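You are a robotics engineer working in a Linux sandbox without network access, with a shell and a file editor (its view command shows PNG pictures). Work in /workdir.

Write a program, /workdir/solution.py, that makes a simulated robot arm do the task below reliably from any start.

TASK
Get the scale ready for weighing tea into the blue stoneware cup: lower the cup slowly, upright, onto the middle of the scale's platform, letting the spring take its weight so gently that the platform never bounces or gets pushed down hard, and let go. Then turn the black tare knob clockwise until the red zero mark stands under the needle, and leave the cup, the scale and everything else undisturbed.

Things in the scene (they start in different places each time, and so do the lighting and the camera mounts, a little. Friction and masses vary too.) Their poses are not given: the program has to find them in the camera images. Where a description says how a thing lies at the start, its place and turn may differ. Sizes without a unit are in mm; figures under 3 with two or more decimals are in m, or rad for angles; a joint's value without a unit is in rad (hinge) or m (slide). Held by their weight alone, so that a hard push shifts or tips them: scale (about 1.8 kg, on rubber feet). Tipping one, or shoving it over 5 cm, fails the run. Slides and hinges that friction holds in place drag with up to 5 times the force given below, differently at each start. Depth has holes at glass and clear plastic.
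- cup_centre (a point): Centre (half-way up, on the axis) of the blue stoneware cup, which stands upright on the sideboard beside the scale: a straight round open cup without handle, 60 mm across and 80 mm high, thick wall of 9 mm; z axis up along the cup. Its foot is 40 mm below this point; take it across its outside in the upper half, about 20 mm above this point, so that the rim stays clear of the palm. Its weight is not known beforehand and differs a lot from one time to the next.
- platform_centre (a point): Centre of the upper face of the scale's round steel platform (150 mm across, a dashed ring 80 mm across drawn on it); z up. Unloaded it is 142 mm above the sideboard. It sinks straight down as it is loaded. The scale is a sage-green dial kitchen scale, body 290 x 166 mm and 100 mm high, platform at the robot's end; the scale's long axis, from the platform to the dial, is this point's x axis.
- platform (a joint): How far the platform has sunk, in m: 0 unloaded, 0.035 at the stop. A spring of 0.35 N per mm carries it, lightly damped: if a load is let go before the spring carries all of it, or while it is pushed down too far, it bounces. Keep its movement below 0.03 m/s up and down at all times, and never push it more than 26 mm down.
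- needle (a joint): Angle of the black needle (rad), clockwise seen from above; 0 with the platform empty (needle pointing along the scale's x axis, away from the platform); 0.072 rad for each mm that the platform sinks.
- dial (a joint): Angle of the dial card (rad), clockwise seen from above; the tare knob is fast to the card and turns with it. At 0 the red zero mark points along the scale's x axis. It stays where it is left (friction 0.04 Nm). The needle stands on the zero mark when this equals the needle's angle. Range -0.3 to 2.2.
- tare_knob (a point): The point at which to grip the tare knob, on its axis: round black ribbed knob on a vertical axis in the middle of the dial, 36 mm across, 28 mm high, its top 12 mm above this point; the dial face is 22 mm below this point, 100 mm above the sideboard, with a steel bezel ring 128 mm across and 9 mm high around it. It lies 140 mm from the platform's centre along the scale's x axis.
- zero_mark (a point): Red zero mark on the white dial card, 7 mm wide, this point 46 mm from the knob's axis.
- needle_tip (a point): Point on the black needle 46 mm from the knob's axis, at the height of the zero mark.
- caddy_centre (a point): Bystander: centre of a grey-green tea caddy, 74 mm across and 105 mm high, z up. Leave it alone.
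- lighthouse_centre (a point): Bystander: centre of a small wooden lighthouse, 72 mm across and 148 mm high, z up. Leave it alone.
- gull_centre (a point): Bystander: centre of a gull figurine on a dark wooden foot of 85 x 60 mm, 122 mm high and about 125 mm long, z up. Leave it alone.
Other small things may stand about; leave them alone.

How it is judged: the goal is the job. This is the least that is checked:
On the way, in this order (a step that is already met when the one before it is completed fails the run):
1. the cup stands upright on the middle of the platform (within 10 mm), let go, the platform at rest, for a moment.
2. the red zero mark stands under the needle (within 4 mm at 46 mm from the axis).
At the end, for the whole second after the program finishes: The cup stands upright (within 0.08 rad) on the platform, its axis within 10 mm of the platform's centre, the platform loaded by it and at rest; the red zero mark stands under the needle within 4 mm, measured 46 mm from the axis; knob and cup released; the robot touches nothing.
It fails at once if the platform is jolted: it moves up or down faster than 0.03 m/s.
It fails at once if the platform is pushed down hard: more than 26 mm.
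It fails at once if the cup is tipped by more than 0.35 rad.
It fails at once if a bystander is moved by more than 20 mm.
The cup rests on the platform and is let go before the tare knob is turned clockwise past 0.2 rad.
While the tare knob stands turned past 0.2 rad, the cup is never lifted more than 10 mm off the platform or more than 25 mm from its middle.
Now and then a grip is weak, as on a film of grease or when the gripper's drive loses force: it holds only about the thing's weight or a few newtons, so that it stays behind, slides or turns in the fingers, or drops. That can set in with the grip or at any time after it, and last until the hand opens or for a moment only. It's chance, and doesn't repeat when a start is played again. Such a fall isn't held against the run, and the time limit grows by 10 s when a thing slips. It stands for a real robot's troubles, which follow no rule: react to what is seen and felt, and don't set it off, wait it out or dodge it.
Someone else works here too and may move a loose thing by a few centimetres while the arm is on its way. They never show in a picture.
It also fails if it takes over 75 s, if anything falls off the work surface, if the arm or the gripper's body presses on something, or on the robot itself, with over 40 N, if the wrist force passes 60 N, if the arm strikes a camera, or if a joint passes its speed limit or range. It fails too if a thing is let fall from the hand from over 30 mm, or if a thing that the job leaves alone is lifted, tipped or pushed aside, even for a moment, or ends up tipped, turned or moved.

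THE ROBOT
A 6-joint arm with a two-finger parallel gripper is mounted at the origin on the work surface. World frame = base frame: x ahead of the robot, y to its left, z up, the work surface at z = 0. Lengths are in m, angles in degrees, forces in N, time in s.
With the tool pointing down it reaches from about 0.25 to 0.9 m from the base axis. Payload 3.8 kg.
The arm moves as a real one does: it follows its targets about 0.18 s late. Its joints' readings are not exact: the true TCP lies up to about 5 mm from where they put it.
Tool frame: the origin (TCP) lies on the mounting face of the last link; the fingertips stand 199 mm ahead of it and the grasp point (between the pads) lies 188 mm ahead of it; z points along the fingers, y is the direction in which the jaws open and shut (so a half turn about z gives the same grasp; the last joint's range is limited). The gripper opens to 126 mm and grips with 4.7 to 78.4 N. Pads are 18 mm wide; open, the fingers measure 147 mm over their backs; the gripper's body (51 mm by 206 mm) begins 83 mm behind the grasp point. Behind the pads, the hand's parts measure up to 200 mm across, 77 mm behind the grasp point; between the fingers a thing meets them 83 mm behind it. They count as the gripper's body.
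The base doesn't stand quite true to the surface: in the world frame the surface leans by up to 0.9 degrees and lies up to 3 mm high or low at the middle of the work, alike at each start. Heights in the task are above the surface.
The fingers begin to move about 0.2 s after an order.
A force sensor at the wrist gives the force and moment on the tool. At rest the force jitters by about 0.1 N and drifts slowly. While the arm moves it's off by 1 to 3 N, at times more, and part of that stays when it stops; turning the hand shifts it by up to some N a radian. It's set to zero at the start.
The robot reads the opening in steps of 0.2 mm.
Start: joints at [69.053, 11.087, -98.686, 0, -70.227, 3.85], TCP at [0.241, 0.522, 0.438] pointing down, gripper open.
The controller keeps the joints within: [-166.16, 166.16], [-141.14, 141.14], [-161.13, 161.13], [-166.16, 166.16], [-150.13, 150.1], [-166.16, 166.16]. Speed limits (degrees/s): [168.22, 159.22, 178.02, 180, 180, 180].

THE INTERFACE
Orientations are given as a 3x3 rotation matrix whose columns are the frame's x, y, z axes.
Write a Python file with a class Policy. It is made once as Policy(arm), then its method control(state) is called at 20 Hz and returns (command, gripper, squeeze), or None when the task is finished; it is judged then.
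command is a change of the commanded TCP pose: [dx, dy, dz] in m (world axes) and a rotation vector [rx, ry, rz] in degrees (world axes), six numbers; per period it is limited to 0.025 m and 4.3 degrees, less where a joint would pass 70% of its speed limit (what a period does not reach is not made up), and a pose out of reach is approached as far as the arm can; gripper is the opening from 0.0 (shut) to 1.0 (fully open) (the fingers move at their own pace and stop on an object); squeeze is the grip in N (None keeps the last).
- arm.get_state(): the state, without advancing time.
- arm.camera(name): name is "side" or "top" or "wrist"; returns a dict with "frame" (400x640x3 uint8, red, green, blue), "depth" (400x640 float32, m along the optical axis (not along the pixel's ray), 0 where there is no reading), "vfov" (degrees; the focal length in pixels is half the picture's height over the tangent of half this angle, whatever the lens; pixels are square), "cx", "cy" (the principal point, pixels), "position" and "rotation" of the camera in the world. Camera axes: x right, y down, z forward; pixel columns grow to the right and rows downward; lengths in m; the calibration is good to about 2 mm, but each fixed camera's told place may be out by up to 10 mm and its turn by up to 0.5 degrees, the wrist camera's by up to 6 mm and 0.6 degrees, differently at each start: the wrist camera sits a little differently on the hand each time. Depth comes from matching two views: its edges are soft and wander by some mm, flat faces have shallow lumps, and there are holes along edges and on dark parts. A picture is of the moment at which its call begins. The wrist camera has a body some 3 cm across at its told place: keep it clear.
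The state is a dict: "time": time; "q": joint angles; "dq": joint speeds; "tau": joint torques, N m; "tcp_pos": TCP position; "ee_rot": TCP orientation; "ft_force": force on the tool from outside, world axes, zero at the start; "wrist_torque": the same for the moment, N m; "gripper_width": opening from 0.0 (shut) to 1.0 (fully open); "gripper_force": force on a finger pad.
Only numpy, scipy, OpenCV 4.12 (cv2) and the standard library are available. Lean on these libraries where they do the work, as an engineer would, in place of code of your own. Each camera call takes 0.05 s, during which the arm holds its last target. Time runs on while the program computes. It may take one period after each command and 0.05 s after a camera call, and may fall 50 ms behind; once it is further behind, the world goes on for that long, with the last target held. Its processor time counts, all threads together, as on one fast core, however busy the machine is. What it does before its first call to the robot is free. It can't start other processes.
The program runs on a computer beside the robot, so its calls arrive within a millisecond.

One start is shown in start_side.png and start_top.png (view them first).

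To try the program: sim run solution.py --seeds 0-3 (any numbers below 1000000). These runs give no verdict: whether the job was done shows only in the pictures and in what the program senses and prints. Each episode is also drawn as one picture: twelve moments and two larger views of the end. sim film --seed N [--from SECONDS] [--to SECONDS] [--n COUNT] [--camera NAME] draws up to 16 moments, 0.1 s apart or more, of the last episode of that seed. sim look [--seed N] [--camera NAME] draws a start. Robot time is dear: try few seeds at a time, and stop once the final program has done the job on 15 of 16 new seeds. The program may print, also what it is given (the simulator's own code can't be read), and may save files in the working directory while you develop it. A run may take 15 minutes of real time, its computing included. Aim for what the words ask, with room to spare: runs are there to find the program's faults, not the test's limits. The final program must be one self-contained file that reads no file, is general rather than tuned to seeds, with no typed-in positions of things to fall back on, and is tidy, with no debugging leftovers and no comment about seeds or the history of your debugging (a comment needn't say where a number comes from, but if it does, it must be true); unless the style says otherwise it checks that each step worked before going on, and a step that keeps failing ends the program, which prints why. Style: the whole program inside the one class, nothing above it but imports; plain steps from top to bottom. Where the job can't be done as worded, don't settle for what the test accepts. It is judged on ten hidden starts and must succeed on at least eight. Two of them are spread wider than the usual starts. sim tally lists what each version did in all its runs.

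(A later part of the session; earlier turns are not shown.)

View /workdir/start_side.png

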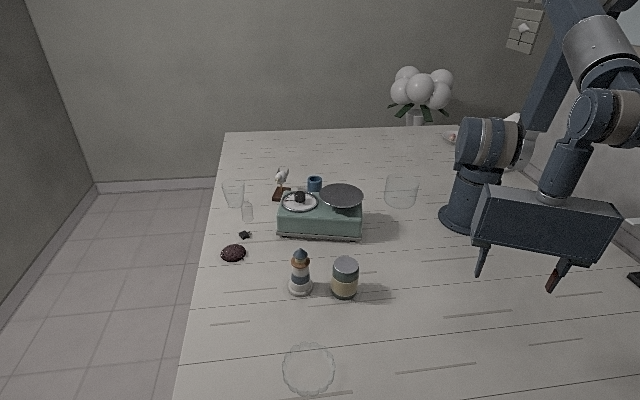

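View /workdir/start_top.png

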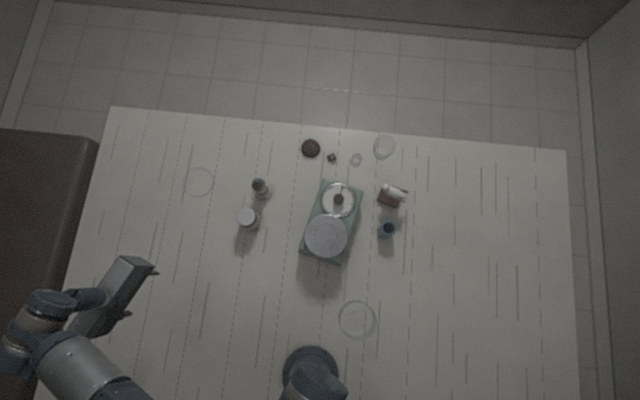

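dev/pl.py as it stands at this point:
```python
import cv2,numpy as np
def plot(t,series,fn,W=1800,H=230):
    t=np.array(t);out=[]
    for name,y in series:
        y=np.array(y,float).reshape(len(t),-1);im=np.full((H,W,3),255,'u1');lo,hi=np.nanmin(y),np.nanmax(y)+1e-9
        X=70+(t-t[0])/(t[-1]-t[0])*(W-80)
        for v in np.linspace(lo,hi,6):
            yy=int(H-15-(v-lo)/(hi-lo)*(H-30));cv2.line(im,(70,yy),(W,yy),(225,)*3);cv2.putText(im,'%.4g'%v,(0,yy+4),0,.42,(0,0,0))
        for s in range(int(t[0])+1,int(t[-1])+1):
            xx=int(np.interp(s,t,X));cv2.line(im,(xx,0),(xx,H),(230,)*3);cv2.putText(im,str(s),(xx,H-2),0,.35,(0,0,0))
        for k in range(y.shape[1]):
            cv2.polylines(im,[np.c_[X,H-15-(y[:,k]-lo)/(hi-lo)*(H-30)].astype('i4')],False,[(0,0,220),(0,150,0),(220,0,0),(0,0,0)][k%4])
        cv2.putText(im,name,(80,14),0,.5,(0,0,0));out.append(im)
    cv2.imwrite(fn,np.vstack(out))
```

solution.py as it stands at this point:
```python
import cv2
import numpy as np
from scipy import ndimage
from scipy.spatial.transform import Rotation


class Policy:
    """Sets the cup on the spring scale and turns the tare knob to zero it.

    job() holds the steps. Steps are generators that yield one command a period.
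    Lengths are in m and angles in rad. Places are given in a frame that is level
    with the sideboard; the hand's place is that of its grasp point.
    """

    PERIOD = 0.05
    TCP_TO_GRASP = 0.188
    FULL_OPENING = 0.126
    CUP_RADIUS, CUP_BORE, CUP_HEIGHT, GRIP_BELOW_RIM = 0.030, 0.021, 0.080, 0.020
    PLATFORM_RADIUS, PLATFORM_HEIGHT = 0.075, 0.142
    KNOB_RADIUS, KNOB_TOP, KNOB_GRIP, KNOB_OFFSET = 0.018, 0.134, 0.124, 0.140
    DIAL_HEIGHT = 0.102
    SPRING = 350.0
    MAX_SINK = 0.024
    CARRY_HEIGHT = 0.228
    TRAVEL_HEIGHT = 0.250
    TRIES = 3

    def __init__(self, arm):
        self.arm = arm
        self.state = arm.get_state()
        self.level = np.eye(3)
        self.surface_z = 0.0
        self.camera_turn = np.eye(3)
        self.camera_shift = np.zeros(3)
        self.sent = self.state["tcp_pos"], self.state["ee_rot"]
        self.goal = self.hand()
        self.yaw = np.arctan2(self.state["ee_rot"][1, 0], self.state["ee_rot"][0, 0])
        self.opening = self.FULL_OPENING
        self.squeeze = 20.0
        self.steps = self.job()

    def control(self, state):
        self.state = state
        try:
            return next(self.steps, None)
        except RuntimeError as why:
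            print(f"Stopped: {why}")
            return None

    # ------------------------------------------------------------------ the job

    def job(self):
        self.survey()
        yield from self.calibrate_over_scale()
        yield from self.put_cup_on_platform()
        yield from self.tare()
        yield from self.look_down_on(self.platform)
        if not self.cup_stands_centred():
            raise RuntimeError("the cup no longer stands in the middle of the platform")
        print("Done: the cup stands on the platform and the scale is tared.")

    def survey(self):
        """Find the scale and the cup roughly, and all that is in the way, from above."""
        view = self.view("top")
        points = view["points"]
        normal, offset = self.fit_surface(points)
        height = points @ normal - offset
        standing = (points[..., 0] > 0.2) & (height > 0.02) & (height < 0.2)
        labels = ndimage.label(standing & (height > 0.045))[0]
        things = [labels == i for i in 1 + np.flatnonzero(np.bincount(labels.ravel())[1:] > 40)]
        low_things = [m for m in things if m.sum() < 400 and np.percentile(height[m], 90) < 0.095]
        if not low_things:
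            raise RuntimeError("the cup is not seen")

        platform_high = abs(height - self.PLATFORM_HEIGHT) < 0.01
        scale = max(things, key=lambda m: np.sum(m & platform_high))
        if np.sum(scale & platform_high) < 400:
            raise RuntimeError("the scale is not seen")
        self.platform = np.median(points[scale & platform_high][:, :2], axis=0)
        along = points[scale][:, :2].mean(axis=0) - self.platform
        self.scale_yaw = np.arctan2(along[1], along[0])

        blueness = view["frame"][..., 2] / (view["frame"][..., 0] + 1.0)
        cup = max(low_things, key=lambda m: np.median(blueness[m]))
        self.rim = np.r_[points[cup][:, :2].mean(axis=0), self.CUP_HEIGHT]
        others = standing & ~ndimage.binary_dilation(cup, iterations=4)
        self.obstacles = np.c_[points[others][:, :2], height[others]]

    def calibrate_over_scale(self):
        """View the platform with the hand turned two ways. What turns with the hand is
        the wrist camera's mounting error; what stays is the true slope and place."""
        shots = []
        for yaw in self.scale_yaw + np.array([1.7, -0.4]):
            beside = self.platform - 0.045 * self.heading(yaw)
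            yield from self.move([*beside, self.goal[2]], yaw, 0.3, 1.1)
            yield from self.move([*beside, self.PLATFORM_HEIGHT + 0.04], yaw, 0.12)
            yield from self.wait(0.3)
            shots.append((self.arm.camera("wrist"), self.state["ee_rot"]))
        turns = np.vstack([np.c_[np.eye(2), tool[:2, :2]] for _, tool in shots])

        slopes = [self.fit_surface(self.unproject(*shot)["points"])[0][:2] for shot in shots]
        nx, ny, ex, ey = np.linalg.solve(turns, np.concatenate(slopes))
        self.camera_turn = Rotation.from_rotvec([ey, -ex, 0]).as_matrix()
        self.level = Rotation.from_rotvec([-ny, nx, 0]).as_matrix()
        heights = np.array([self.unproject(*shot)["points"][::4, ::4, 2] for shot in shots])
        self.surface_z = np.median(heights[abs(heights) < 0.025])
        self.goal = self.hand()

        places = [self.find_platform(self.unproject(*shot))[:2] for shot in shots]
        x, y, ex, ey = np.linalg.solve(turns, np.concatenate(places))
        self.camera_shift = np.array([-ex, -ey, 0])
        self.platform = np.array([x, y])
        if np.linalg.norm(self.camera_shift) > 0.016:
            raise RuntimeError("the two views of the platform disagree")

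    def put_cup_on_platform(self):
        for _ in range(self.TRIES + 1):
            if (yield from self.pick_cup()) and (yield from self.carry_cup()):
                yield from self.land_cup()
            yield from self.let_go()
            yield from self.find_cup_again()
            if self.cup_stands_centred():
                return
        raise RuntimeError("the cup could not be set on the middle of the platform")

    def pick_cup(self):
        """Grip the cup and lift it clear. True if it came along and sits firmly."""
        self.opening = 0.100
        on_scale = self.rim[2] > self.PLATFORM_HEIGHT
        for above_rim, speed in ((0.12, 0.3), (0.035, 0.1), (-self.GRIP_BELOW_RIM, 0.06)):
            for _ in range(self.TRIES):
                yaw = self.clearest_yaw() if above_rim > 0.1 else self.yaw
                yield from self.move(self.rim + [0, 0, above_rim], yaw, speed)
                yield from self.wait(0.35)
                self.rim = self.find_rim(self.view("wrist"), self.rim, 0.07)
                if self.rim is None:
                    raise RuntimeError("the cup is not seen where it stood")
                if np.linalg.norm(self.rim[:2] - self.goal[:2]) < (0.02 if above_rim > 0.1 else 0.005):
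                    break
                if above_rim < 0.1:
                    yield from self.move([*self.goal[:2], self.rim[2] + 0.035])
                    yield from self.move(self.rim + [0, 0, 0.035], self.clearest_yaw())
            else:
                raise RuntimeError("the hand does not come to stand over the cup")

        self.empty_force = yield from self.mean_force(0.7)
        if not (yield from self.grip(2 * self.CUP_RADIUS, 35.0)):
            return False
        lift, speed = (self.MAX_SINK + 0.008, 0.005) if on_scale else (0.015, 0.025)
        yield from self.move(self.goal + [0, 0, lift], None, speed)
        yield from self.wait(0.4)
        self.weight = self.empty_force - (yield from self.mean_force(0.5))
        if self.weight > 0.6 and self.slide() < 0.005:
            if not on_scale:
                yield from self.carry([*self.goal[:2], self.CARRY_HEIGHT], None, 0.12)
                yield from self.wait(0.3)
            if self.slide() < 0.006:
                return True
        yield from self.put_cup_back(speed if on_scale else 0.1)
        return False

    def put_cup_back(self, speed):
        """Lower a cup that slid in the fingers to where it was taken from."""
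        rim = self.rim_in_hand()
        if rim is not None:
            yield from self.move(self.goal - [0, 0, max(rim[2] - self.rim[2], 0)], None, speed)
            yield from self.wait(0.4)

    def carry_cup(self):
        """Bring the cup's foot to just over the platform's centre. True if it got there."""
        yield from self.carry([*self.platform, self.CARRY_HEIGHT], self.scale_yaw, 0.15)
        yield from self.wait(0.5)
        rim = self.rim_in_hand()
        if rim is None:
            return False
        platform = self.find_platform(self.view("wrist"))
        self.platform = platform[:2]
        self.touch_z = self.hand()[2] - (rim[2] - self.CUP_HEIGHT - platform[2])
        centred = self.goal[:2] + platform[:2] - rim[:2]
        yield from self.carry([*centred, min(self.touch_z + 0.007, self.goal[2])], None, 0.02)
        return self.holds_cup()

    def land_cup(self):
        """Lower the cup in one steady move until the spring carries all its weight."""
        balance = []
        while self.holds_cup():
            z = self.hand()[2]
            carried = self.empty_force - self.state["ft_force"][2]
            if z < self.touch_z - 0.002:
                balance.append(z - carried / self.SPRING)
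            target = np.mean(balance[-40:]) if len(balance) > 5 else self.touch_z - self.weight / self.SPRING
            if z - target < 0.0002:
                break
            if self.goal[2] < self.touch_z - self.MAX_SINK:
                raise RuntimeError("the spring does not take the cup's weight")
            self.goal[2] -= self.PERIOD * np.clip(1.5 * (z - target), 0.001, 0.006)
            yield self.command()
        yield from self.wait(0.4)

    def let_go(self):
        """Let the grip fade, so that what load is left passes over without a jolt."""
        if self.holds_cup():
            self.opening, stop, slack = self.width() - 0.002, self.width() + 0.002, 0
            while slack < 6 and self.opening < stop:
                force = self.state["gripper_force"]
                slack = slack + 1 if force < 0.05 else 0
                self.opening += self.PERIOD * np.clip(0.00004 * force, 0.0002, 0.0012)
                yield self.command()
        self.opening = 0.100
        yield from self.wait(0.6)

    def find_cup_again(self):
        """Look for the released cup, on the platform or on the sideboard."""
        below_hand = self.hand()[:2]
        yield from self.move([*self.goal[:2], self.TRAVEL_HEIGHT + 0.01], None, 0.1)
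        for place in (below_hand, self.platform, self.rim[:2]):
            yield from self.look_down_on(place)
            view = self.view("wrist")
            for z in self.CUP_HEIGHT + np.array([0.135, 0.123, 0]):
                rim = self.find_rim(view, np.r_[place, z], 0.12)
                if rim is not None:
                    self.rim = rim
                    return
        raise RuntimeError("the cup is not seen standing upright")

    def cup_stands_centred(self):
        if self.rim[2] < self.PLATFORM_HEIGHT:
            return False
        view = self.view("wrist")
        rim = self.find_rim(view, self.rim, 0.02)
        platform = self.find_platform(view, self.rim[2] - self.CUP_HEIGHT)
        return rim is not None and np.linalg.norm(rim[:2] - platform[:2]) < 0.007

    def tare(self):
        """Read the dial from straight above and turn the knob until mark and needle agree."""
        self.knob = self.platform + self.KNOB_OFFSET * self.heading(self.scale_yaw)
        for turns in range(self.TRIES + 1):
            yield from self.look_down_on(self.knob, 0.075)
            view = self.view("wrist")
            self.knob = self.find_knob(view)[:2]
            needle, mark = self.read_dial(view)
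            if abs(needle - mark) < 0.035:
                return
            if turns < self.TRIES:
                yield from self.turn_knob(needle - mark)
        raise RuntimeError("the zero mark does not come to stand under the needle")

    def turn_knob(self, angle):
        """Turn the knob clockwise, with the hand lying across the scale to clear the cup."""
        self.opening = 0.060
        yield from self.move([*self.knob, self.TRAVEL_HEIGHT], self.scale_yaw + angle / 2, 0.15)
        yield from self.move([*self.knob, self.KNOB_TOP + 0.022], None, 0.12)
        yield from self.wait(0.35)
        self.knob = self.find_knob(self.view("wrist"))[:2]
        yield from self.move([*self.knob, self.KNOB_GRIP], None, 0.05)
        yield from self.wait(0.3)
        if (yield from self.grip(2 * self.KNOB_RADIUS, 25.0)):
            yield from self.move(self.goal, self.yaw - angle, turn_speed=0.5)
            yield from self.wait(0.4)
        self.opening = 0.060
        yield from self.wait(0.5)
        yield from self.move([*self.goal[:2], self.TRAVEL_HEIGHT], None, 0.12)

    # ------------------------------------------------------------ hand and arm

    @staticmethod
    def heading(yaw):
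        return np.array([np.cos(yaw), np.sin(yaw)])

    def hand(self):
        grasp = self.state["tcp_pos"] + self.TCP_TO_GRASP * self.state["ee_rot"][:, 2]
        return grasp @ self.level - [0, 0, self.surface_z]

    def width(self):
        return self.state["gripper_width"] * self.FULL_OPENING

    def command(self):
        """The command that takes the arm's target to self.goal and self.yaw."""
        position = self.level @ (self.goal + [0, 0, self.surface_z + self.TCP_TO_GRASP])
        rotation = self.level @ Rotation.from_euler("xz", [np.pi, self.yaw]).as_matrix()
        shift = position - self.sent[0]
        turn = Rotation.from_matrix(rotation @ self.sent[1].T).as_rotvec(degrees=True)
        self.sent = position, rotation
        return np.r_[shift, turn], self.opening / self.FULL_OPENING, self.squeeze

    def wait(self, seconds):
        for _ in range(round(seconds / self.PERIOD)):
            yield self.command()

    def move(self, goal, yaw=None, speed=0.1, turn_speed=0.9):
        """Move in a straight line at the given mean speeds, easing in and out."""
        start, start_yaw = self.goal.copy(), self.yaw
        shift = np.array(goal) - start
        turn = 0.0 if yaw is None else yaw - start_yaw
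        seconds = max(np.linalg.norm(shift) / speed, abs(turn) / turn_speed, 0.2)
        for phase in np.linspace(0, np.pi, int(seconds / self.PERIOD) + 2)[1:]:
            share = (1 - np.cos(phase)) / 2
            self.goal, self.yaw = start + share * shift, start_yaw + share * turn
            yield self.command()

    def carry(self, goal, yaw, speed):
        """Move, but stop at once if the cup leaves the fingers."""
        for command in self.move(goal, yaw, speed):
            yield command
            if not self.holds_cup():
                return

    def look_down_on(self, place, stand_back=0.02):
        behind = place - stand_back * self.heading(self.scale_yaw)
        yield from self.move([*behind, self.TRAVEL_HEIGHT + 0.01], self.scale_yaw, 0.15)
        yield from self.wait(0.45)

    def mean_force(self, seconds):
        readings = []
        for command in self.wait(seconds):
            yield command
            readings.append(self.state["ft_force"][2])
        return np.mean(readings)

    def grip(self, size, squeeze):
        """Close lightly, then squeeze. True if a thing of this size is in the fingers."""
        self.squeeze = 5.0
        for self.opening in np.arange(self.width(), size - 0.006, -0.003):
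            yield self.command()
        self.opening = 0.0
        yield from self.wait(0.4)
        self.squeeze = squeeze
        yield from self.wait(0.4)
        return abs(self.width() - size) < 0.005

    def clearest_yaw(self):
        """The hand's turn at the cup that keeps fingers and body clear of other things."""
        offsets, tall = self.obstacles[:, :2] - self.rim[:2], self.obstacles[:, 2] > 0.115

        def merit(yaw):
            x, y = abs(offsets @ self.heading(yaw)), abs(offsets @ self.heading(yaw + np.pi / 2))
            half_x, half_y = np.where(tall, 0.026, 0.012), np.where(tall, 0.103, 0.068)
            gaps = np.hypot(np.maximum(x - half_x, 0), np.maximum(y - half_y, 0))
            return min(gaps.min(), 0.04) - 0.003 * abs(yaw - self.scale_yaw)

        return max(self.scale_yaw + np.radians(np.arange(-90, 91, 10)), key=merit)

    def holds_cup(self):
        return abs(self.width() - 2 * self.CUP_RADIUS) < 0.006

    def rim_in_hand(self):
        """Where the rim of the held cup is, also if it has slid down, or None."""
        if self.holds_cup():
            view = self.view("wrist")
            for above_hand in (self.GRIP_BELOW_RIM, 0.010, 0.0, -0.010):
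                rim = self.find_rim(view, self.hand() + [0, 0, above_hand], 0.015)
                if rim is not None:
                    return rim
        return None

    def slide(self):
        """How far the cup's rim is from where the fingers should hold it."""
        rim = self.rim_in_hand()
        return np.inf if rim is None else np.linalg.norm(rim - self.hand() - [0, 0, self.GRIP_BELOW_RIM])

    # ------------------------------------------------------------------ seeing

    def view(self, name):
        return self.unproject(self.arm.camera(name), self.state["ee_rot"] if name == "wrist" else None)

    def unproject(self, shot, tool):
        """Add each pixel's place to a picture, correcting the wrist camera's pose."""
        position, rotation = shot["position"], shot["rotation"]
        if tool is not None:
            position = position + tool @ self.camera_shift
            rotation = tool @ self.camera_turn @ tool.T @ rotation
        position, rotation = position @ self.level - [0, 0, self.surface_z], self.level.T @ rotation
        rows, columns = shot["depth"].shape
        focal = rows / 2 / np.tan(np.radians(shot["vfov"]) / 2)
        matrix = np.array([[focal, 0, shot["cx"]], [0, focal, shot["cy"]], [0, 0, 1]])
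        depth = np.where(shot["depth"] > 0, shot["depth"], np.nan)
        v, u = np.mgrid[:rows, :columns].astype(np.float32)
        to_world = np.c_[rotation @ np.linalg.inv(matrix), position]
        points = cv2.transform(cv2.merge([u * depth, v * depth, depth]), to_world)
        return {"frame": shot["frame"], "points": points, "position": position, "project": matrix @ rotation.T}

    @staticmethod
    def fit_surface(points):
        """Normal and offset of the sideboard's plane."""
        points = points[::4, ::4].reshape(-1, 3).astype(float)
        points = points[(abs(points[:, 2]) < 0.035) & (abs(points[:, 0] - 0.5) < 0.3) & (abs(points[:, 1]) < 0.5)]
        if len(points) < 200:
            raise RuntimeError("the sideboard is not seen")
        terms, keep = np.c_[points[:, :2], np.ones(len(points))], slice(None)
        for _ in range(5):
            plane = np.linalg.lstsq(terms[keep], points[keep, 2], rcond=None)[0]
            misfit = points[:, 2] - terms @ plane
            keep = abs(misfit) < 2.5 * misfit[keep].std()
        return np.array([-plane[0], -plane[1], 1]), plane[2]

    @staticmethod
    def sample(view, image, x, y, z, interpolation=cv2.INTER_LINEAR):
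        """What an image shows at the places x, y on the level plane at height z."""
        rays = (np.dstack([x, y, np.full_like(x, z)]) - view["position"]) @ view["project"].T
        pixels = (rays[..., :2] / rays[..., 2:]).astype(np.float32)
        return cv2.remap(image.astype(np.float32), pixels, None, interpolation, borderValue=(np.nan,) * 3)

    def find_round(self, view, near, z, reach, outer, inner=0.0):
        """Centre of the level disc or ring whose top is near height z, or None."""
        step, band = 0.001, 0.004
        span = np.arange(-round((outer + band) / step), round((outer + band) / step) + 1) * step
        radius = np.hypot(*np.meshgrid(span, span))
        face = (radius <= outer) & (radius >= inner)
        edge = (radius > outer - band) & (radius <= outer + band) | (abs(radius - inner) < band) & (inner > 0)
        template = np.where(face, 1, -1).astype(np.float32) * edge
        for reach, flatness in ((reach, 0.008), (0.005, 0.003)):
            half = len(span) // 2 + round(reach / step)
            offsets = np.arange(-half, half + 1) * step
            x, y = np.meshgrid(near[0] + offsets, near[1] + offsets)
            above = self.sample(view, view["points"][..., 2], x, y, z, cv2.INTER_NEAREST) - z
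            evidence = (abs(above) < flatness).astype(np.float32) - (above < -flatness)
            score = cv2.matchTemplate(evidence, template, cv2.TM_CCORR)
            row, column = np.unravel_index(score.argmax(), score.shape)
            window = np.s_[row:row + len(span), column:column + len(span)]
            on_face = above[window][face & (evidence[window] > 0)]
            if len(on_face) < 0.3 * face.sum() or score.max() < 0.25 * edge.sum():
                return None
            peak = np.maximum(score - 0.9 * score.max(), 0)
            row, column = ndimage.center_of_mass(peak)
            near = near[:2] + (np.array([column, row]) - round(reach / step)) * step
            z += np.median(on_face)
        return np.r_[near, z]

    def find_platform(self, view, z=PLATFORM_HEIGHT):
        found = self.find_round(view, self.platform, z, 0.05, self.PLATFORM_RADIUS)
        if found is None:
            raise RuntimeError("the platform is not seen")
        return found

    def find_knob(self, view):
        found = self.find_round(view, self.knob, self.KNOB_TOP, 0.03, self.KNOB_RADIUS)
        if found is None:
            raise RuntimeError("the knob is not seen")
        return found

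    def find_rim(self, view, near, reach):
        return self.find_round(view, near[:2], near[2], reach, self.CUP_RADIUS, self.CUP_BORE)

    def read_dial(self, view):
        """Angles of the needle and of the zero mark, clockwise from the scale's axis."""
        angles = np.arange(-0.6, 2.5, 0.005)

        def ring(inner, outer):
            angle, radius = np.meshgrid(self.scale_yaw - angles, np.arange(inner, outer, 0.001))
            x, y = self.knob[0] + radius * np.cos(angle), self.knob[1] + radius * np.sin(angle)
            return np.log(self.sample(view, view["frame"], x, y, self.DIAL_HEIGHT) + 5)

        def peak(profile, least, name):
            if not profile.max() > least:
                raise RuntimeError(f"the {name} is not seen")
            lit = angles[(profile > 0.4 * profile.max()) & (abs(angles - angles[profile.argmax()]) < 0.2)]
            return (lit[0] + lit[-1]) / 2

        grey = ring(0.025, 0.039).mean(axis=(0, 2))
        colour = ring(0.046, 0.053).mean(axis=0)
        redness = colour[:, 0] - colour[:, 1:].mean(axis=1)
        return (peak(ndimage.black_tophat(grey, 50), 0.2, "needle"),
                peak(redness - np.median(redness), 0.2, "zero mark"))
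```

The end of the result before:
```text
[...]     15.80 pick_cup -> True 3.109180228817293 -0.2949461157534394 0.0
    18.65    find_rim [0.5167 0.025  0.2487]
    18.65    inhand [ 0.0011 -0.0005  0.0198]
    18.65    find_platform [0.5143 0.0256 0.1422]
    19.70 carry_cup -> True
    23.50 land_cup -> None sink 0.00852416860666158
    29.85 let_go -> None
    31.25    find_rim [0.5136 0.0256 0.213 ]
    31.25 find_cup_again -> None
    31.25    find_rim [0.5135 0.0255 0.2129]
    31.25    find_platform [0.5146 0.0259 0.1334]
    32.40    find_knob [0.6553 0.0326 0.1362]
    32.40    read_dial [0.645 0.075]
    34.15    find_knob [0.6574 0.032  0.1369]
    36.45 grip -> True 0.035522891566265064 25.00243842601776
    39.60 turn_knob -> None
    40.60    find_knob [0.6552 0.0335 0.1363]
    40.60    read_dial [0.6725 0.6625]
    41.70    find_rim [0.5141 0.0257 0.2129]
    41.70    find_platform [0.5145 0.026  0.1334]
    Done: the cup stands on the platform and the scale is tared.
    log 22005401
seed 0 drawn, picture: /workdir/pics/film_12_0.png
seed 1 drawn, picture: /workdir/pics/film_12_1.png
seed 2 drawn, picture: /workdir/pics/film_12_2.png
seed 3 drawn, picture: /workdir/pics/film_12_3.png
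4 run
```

```bash
cd /workdir; cat > dev/v6.py <<'E'
import pickle,numpy as np,sys,cv2
from pl import plot
cols=[]
for n in sys.argv[2:]:
    log,pics,d=pickle.load(open('dev/log/%s.pkl'%n,'rb'))
    tags=sys.argv[1].split(',')
    ts=[l[1]['time'] for l in log if l[0] in tags]
    log=[l for l in log if ts[0]<=l[1]['time']<=ts[-1]]
    g=lambda k:np.array([l[1][k] for l in log])
    t=g('time');h=np.array([l[3] for l in log]);go=np.array([l[2] for l in log]);op=np.array([l[4] for l in log])*1e3
    w=g('gripper_width')*126
    if 'let_go' in tags:
        S=[('vz',np.clip(np.gradient(h[:,2],t),-.03,.03)),('fxy',g('ft_force')[:,:2]-g('ft_force')[0,:2]),('fz',g('ft_force')[:,2].clip(-1.5,2)),('w',np.c_[w,op].clip(55,62)),('gf',g('gripper_force'))]
    else:
        S=[('xyerr',((h-go)*1e3).clip(-3,3)),('fxy',g('ft_force')[:,:2]-g('ft_force')[0,:2]),('fz',g('ft_force')[:,2]),('tz',g('wrist_torque')[:,2]),('gf',g('gripper_force'))]
    plot(t,S,'/tmp/x.png',W=1900//len(sys.argv[2:]),H=200);cols.append(cv2.imread('/tmp/x.png'))
cv2.imwrite('dev/%s.png'%('a' if 'let_go' in tags else 'b'),np.hstack(cols))
E
L="21996036 22008500 22006548 22005401"; python3 dev/v6.py land_cup,let_go $L;python3 dev/v6.py turn_knob $L
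```

View /workdir/dev/a.png

View /workdir/dev/b.png

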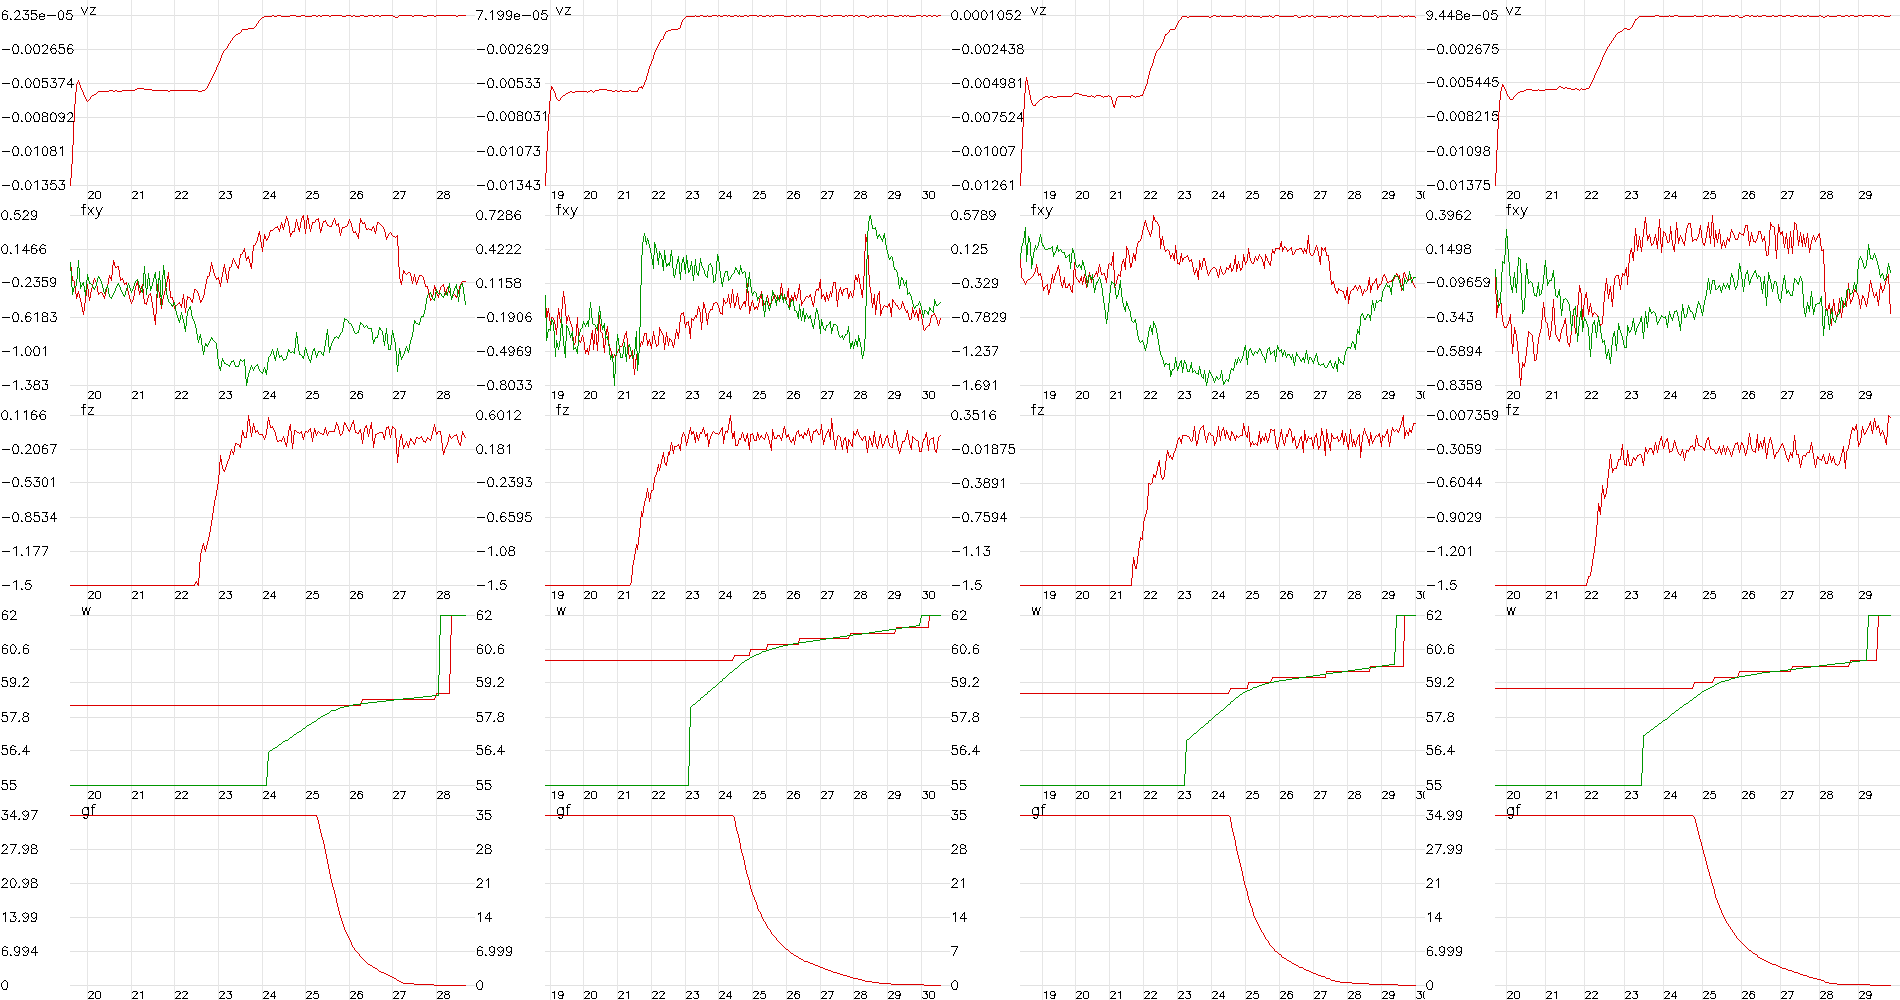

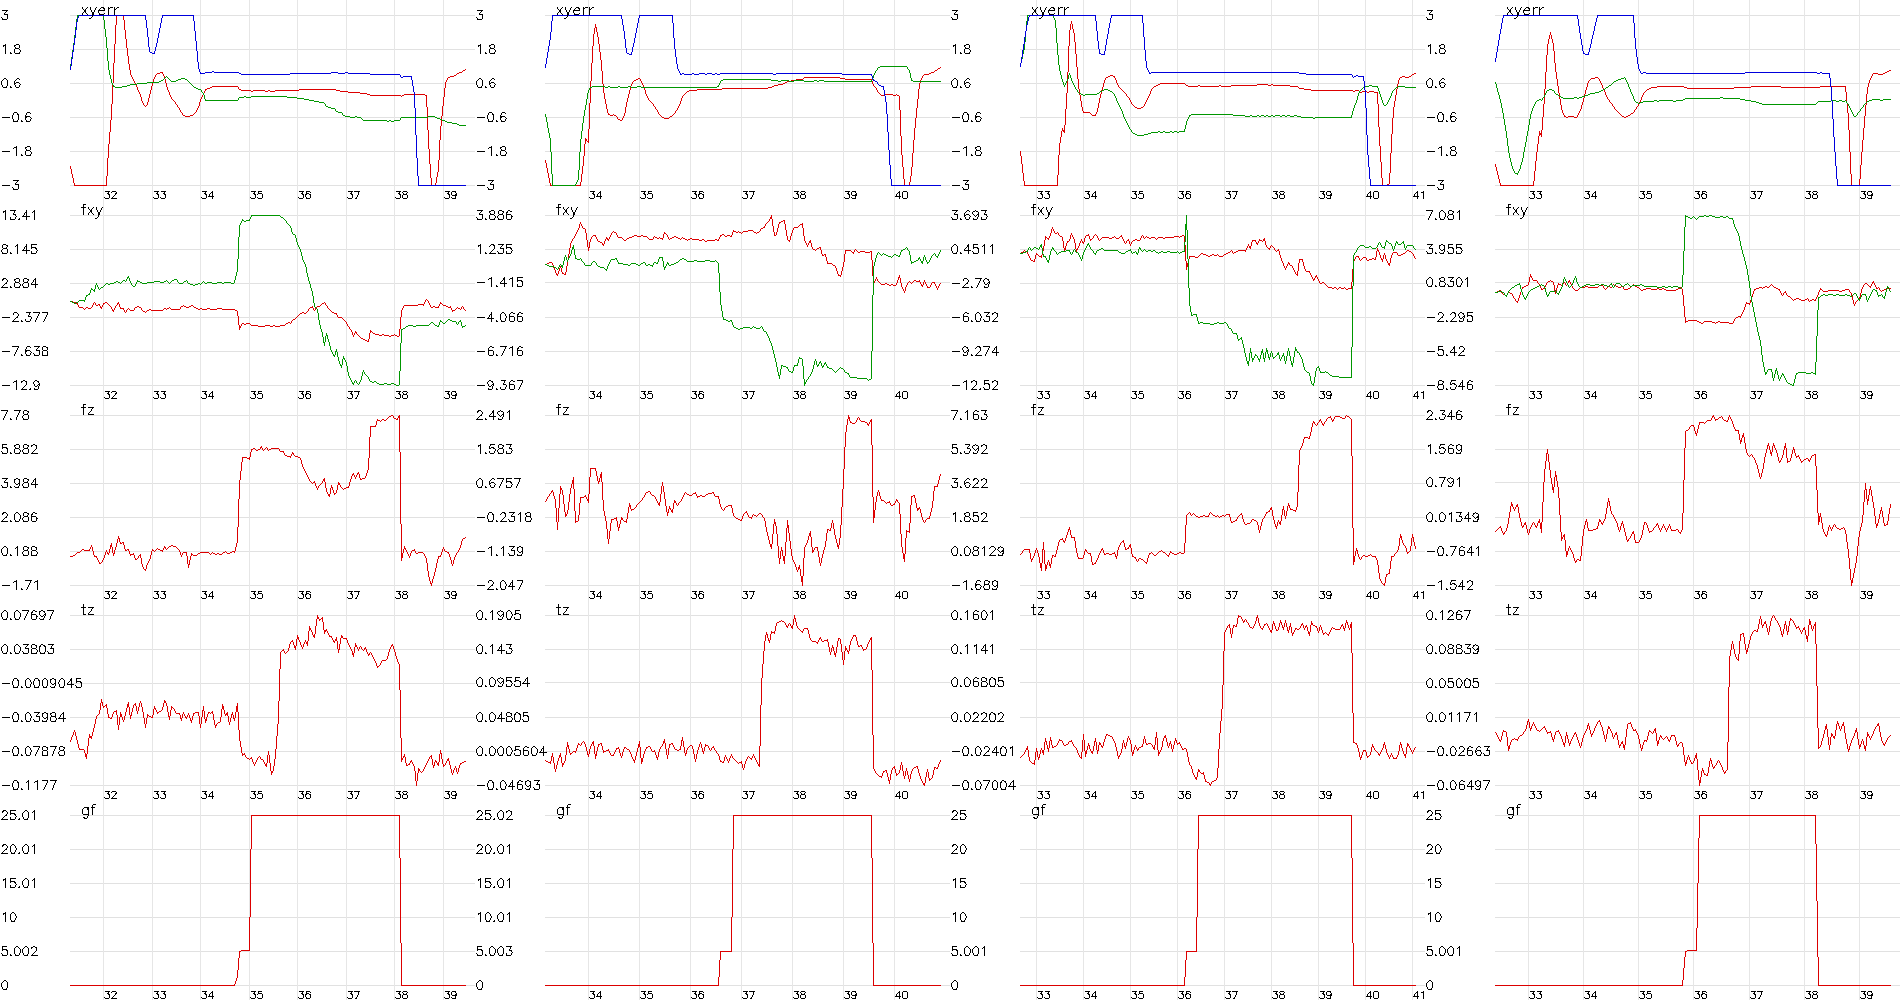

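```bash
cd /workdir; cat > dev/ed2.py <<'E'
s=open('solution.py').read()
def rep(a,b):
    global s
    assert s.count(a)==1,a
    s=s.replace(a,b)
rep('''        self.knob = self.find_knob(self.view("wrist"))[:2]
        yield from self.move([*self.knob, self.KNOB_GRIP], None, 0.05)
        yield from self.wait(0.3)
        if (yield from self.grip(2 * self.KNOB_RADIUS, 25.0)):
            yield from self.move(self.goal, self.yaw - angle, turn_speed=0.5)
            yield from self.wait(0.4)
        self.opening = 0.060
        yield from self.wait(0.5)
''','''        if np.linalg.norm(self.find_knob(self.view("wrist"))[:2] - self.knob) < 0.006:
            yield from self.move([*self.knob, self.KNOB_GRIP], None, 0.05)
            if (yield from self.grip(2 * self.KNOB_RADIUS, 20.0)):
                yield from self.move(self.goal, self.yaw - angle, turn_speed=0.5)
                yield from self.wait(0.3)
            self.opening = self.width() - 0.001
            yield from self.ease_fingers(self.width() + 0.004, 0.004)
            self.opening = 0.060
            yield from self.wait(0.4)
''')
rep('''        """Close lightly, then squeeze. True if a thing of this size is in the fingers."""
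        self.squeeze = 5.0
        for self.opening in np.arange(self.width(), size - 0.006, -0.003):
            yield self.command()
        self.opening = 0.0
        yield from self.wait(0.4)
        self.squeeze = squeeze
        yield from self.wait(0.4)
''','''        """Close gently. True if a thing of this size is then in the fingers."""
        self.squeeze = squeeze
        yield from self.ease_fingers(size + 0.007, 0.1)
        yield from self.ease_fingers(size - 0.004, 0.01)
        self.opening = 0.0
        yield from self.wait(0.4)
''')
rep('''    def grip(self''','''    def ease_fingers(self, opening, speed):
        periods = int(abs(opening - self.opening) / speed / self.PERIOD) + 1
        for value in np.linspace(self.opening, opening, periods + 1)[1:]:
            self.opening = value
            yield self.command()

    def grip(self''')
rep("self.width() - 0.002, self.width() + 0.002, 0","self.width() - 0.0007, self.width() + 0.0025, 0")
rep("force < 0.05","force < 0.15")
rep("0.0002, 0.0012)","0.00025, 0.0012)")
rep('''            if self.slide() < 0.006:
                return True
''','''            if self.slide() < 0.006:
                self.centre_camera_on_jaws()
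                return True
''')
rep('''    def put_cup_back(''','''    def centre_camera_on_jaws(self):
        """The held cup is midway between the jaws: any offset seen is the camera's."""
        rim = self.rim_in_hand()
        if rim is not None:
            self.camera_shift[1] -= (rim - self.hand()) @ self.level.T @ self.state["ee_rot"][:, 1]

    def put_cup_back(''')
open('solution.py','w').write(s)
E
python3 dev/ed2.py
cat > dev/ring.py <<'E'
_tk=Policy.turn_knob
def tk(s,a):
    g=_tk(s,a);out=[];i=0
    for c in g:
        if s.goal[2]<.126 and i%2==0:
            s.arm.camera('wrist')
        i+=1
        yield c
Policy.turn_knob=tk
E
python3 dev/mk.py dev/ring.py; sim run dev/run.py --seeds 0,2,4,5 | grep -v "find_rim\|find_plat\|slide"
```

```text
seed 0: stopped at 44.55 s: the program stopped with an error, or used up its computing time (44.55 s)
  peaks (forces smoothed over 0.04 s; joint_speed as a share of its limit): {'wrist_N': 12.1, 'joint_speed': 0.52}
  printed:
    Traceback (most recent call last):
      File "/workdir/dev/run.py", line 497, in control
        pickle.dump((s.log,s.pics,d),open('/workdir/dev/log/%s.pkl'%name,'wb'))
        ~~~~~~~~~~~^^^^^^^^^^^^^^^^^^^^^^^^^^^^^^^^^^^^^^^^^^^^^^^^^^^^^^^^^^^^
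    OSError: [Errno 27] File too large
    5.55 calibrate_over_scale -> None [-0.0793  0.8107  0.    ] [ 0.4161 -0.077   0.    ] [ 0.0034 -0.0002  0.    ] 0.0042
    12.50 grip -> True 0.058293975903614466 34.979111552238464
    14.00    inhand [ 0.0012 -0.0014  0.0203]
    15.65    inhand [ 0.0012 -0.0015  0.0204]
    15.65    inhand [ 0.0012 -0.0016  0.0204]
    15.65 pick_cup -> True 4.686877657264418 0.030987289344423057 0.0
    18.85    inhand [0.0009 0.0003 0.0203]
    19.95 carry_cup -> True
    24.60 land_cup -> None sink 0.012927624185577968
    27.35 let_go -> None
    28.80 find_cup_again -> None
    29.95    find_knob [ 0.5823 -0.0427  0.1359]
    29.95    read_dial [ 0.965  -0.0625]
    31.75    find_knob [ 0.5834 -0.0441  0.1371]
    35.05 grip -> True 0.035522891566265064 19.99960944056511
    42.35 turn_knob -> None
    43.40    find_knob [ 0.5824 -0.0416  0.136 ]
    43.40    read_dial [0.97 0.97]
    Done: the cup stands on the platform and the scale is tared.
    log 22109153
seed 2: stopped at 45.70 s: the program stopped with an error, or used up its computing time (45.7 s)
  peaks (forces smoothed over 0.04 s; joint_speed as a share of its limit): {'wrist_N': 14.76, 'joint_speed': 0.51}; upsets: ['cup was moved 19 mm at 6.2 s']
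  printed:
    Traceback (most recent call last):
      File "/workdir/dev/run.py", line 497, in control
        pickle.dump((s.log,s.pics,d),open('/workdir/dev/log/%s.pkl'%name,'wb'))
        ~~~~~~~~~~~^^^^^^^^^^^^^^^^^^^^^^^^^^^^^^^^^^^^^^^^^^^^^^^^^^^^^^^^^^^^
    OSError: [Errno 27] File too large
    5.40 calibrate_over_scale -> None [-0.1702  0.8111  0.    ] [-0.3109  0.0452  0.    ] [ 0.0035 -0.0039  0.    ] 0.0020
    12.00 grip -> True 0.05874939759036145 34.999036791012266
    13.50    inhand [0.0002 0.0011 0.0201]
    15.15    inhand [0.0001 0.0013 0.0201]
    15.15    inhand [0.0002 0.001  0.0201]
    15.15 pick_cup -> True 5.307111890340693 0.024628332088669724 0.0
    17.60    inhand [0.0003 0.0001 0.0202]
    18.70 carry_cup -> True
    23.60 land_cup -> None sink 0.015396164296012899
    28.15 let_go -> None
    29.60 find_cup_again -> None
    30.75    find_knob [0.6484 0.0454 0.1363]
    30.75    read_dial [1.1125 0.    ]
    32.60    find_knob [0.6507 0.0474 0.1368]
    35.95 grip -> True 0.035522891566265064 20.00640258193016
    43.45 turn_knob -> None
    44.55    find_knob [0.6491 0.0433 0.1364]
    44.55    read_dial [1.1325 1.115 ]
    Done: the cup stands on the platform and the scale is tared.
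    log 22123336
seed 4: stopped at 46.15 s: the program stopped with an error, or used up its computing time (46.15 s)
  peaks (forces smoothed over 0.04 s; joint_speed as a share of its limit): {'wrist_N': 9.18, 'joint_speed': 0.52}
  printed:
    Traceback (most recent call last):
      File "/workdir/dev/run.py", line 497, in control
        pickle.dump((s.log,s.pics,d),open('/workdir/dev/log/%s.pkl'%name,'wb'))
        ~~~~~~~~~~~^^^^^^^^^^^^^^^^^^^^^^^^^^^^^^^^^^^^^^^^^^^^^^^^^^^^^^^^^^^^
    OSError: [Errno 27] File too large
    5.45 calibrate_over_scale -> None [-0.1366  0.8134  0.    ] [ 0.0605 -0.1412  0.    ] [-0.0008 -0.0007  0.    ] -0.0011
    12.45 grip -> True 0.06011566265060241 34.99931418510876
    13.95    inhand [-0.0003 -0.0005  0.02  ]
    15.60    inhand [-0.0002 -0.0001  0.02  ]
    15.60    inhand [-0.0002 -0.0005  0.0199]
    15.60 pick_cup -> True 4.395794715288569 0.08502746859507435 0.0
    18.85    inhand [-0.0003  0.0002  0.0201]
    19.90 carry_cup -> True
    24.55 land_cup -> None sink 0.012773154802592696
    29.70 let_go -> None
    31.15 find_cup_again -> None
    32.30    find_knob [ 0.5798 -0.009   0.1364]
    32.30    read_dial [0.91 0.09]
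    34.05    find_knob [ 0.5824 -0.0096  0.137 ]
    37.40 grip -> True 0.035522891566265064 20.001659989356995
    44.00 turn_knob -> None
    45.00    find_knob [ 0.58   -0.0082  0.1364]
    45.00    read_dial [0.915  0.9125]
    Done: the cup stands on the platform and the scale is tared.
    log 22118486
seed 5: stopped at 46.40 s: the program stopped with an error, or used up its computing time (46.4 s)
  peaks (forces smoothed over 0.04 s; joint_speed as a share of its limit): {'wrist_N': 6.68, 'joint_speed': 0.51}
  printed:
    Traceback (most recent call last):
      File "/workdir/dev/run.py", line 497, in control
        pickle.dump((s.log,s.pics,d),open('/workdir/dev/log/%s.pkl'%name,'wb'))
        ~~~~~~~~~~~^^^^^^^^^^^^^^^^^^^^^^^^^^^^^^^^^^^^^^^^^^^^^^^^^^^^^^^^^^^^
    OSError: [Errno 27] File too large
    5.70 calibrate_over_scale -> None [-0.0561  0.7894  0.    ] [-0.0938  0.0323  0.    ] [-0.0049 -0.0034  0.    ] -0.0001
    12.10 grip -> True 0.05966024096385543 34.997174997676765
    13.60    inhand [0.0002 0.0004 0.0201]
    15.25    inhand [0.0002 0.0005 0.0202]
    15.25    inhand [0.0001 0.0004 0.0201]
    15.25 pick_cup -> True 5.794767318139081 0.33027246836318624 -0.8726646259971648
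    17.15    inhand [0.0002 0.0002 0.0201]
    18.20 carry_cup -> True
    23.35 land_cup -> None sink 0.015881044551085383
    28.70 let_go -> None
    30.15 find_cup_again -> None
    31.30    find_knob [ 0.625  -0.0478  0.1367]
    31.30    read_dial [1.1775 0.025 ]
    33.15    find_knob [ 0.6264 -0.0473  0.1372]
    36.50 grip -> True 0.035522891566265064 19.998383224010468
    44.15 turn_knob -> None
    45.25    find_knob [ 0.6253 -0.0482  0.1367]
    45.25    read_dial [1.1775 1.17  ]
    Done: the cup stands on the platform and the scale is tared.
    log 22121275
seed 0 drawn, picture: /workdir/pics/film_16_0.png
seed 2 drawn, picture: /workdir/pics/film_16_2.png
seed 4 drawn, picture: /workdir/pics/film_16_4.png
seed 5 drawn, picture: /workdir/pics/film_16_5.png
4 run
```

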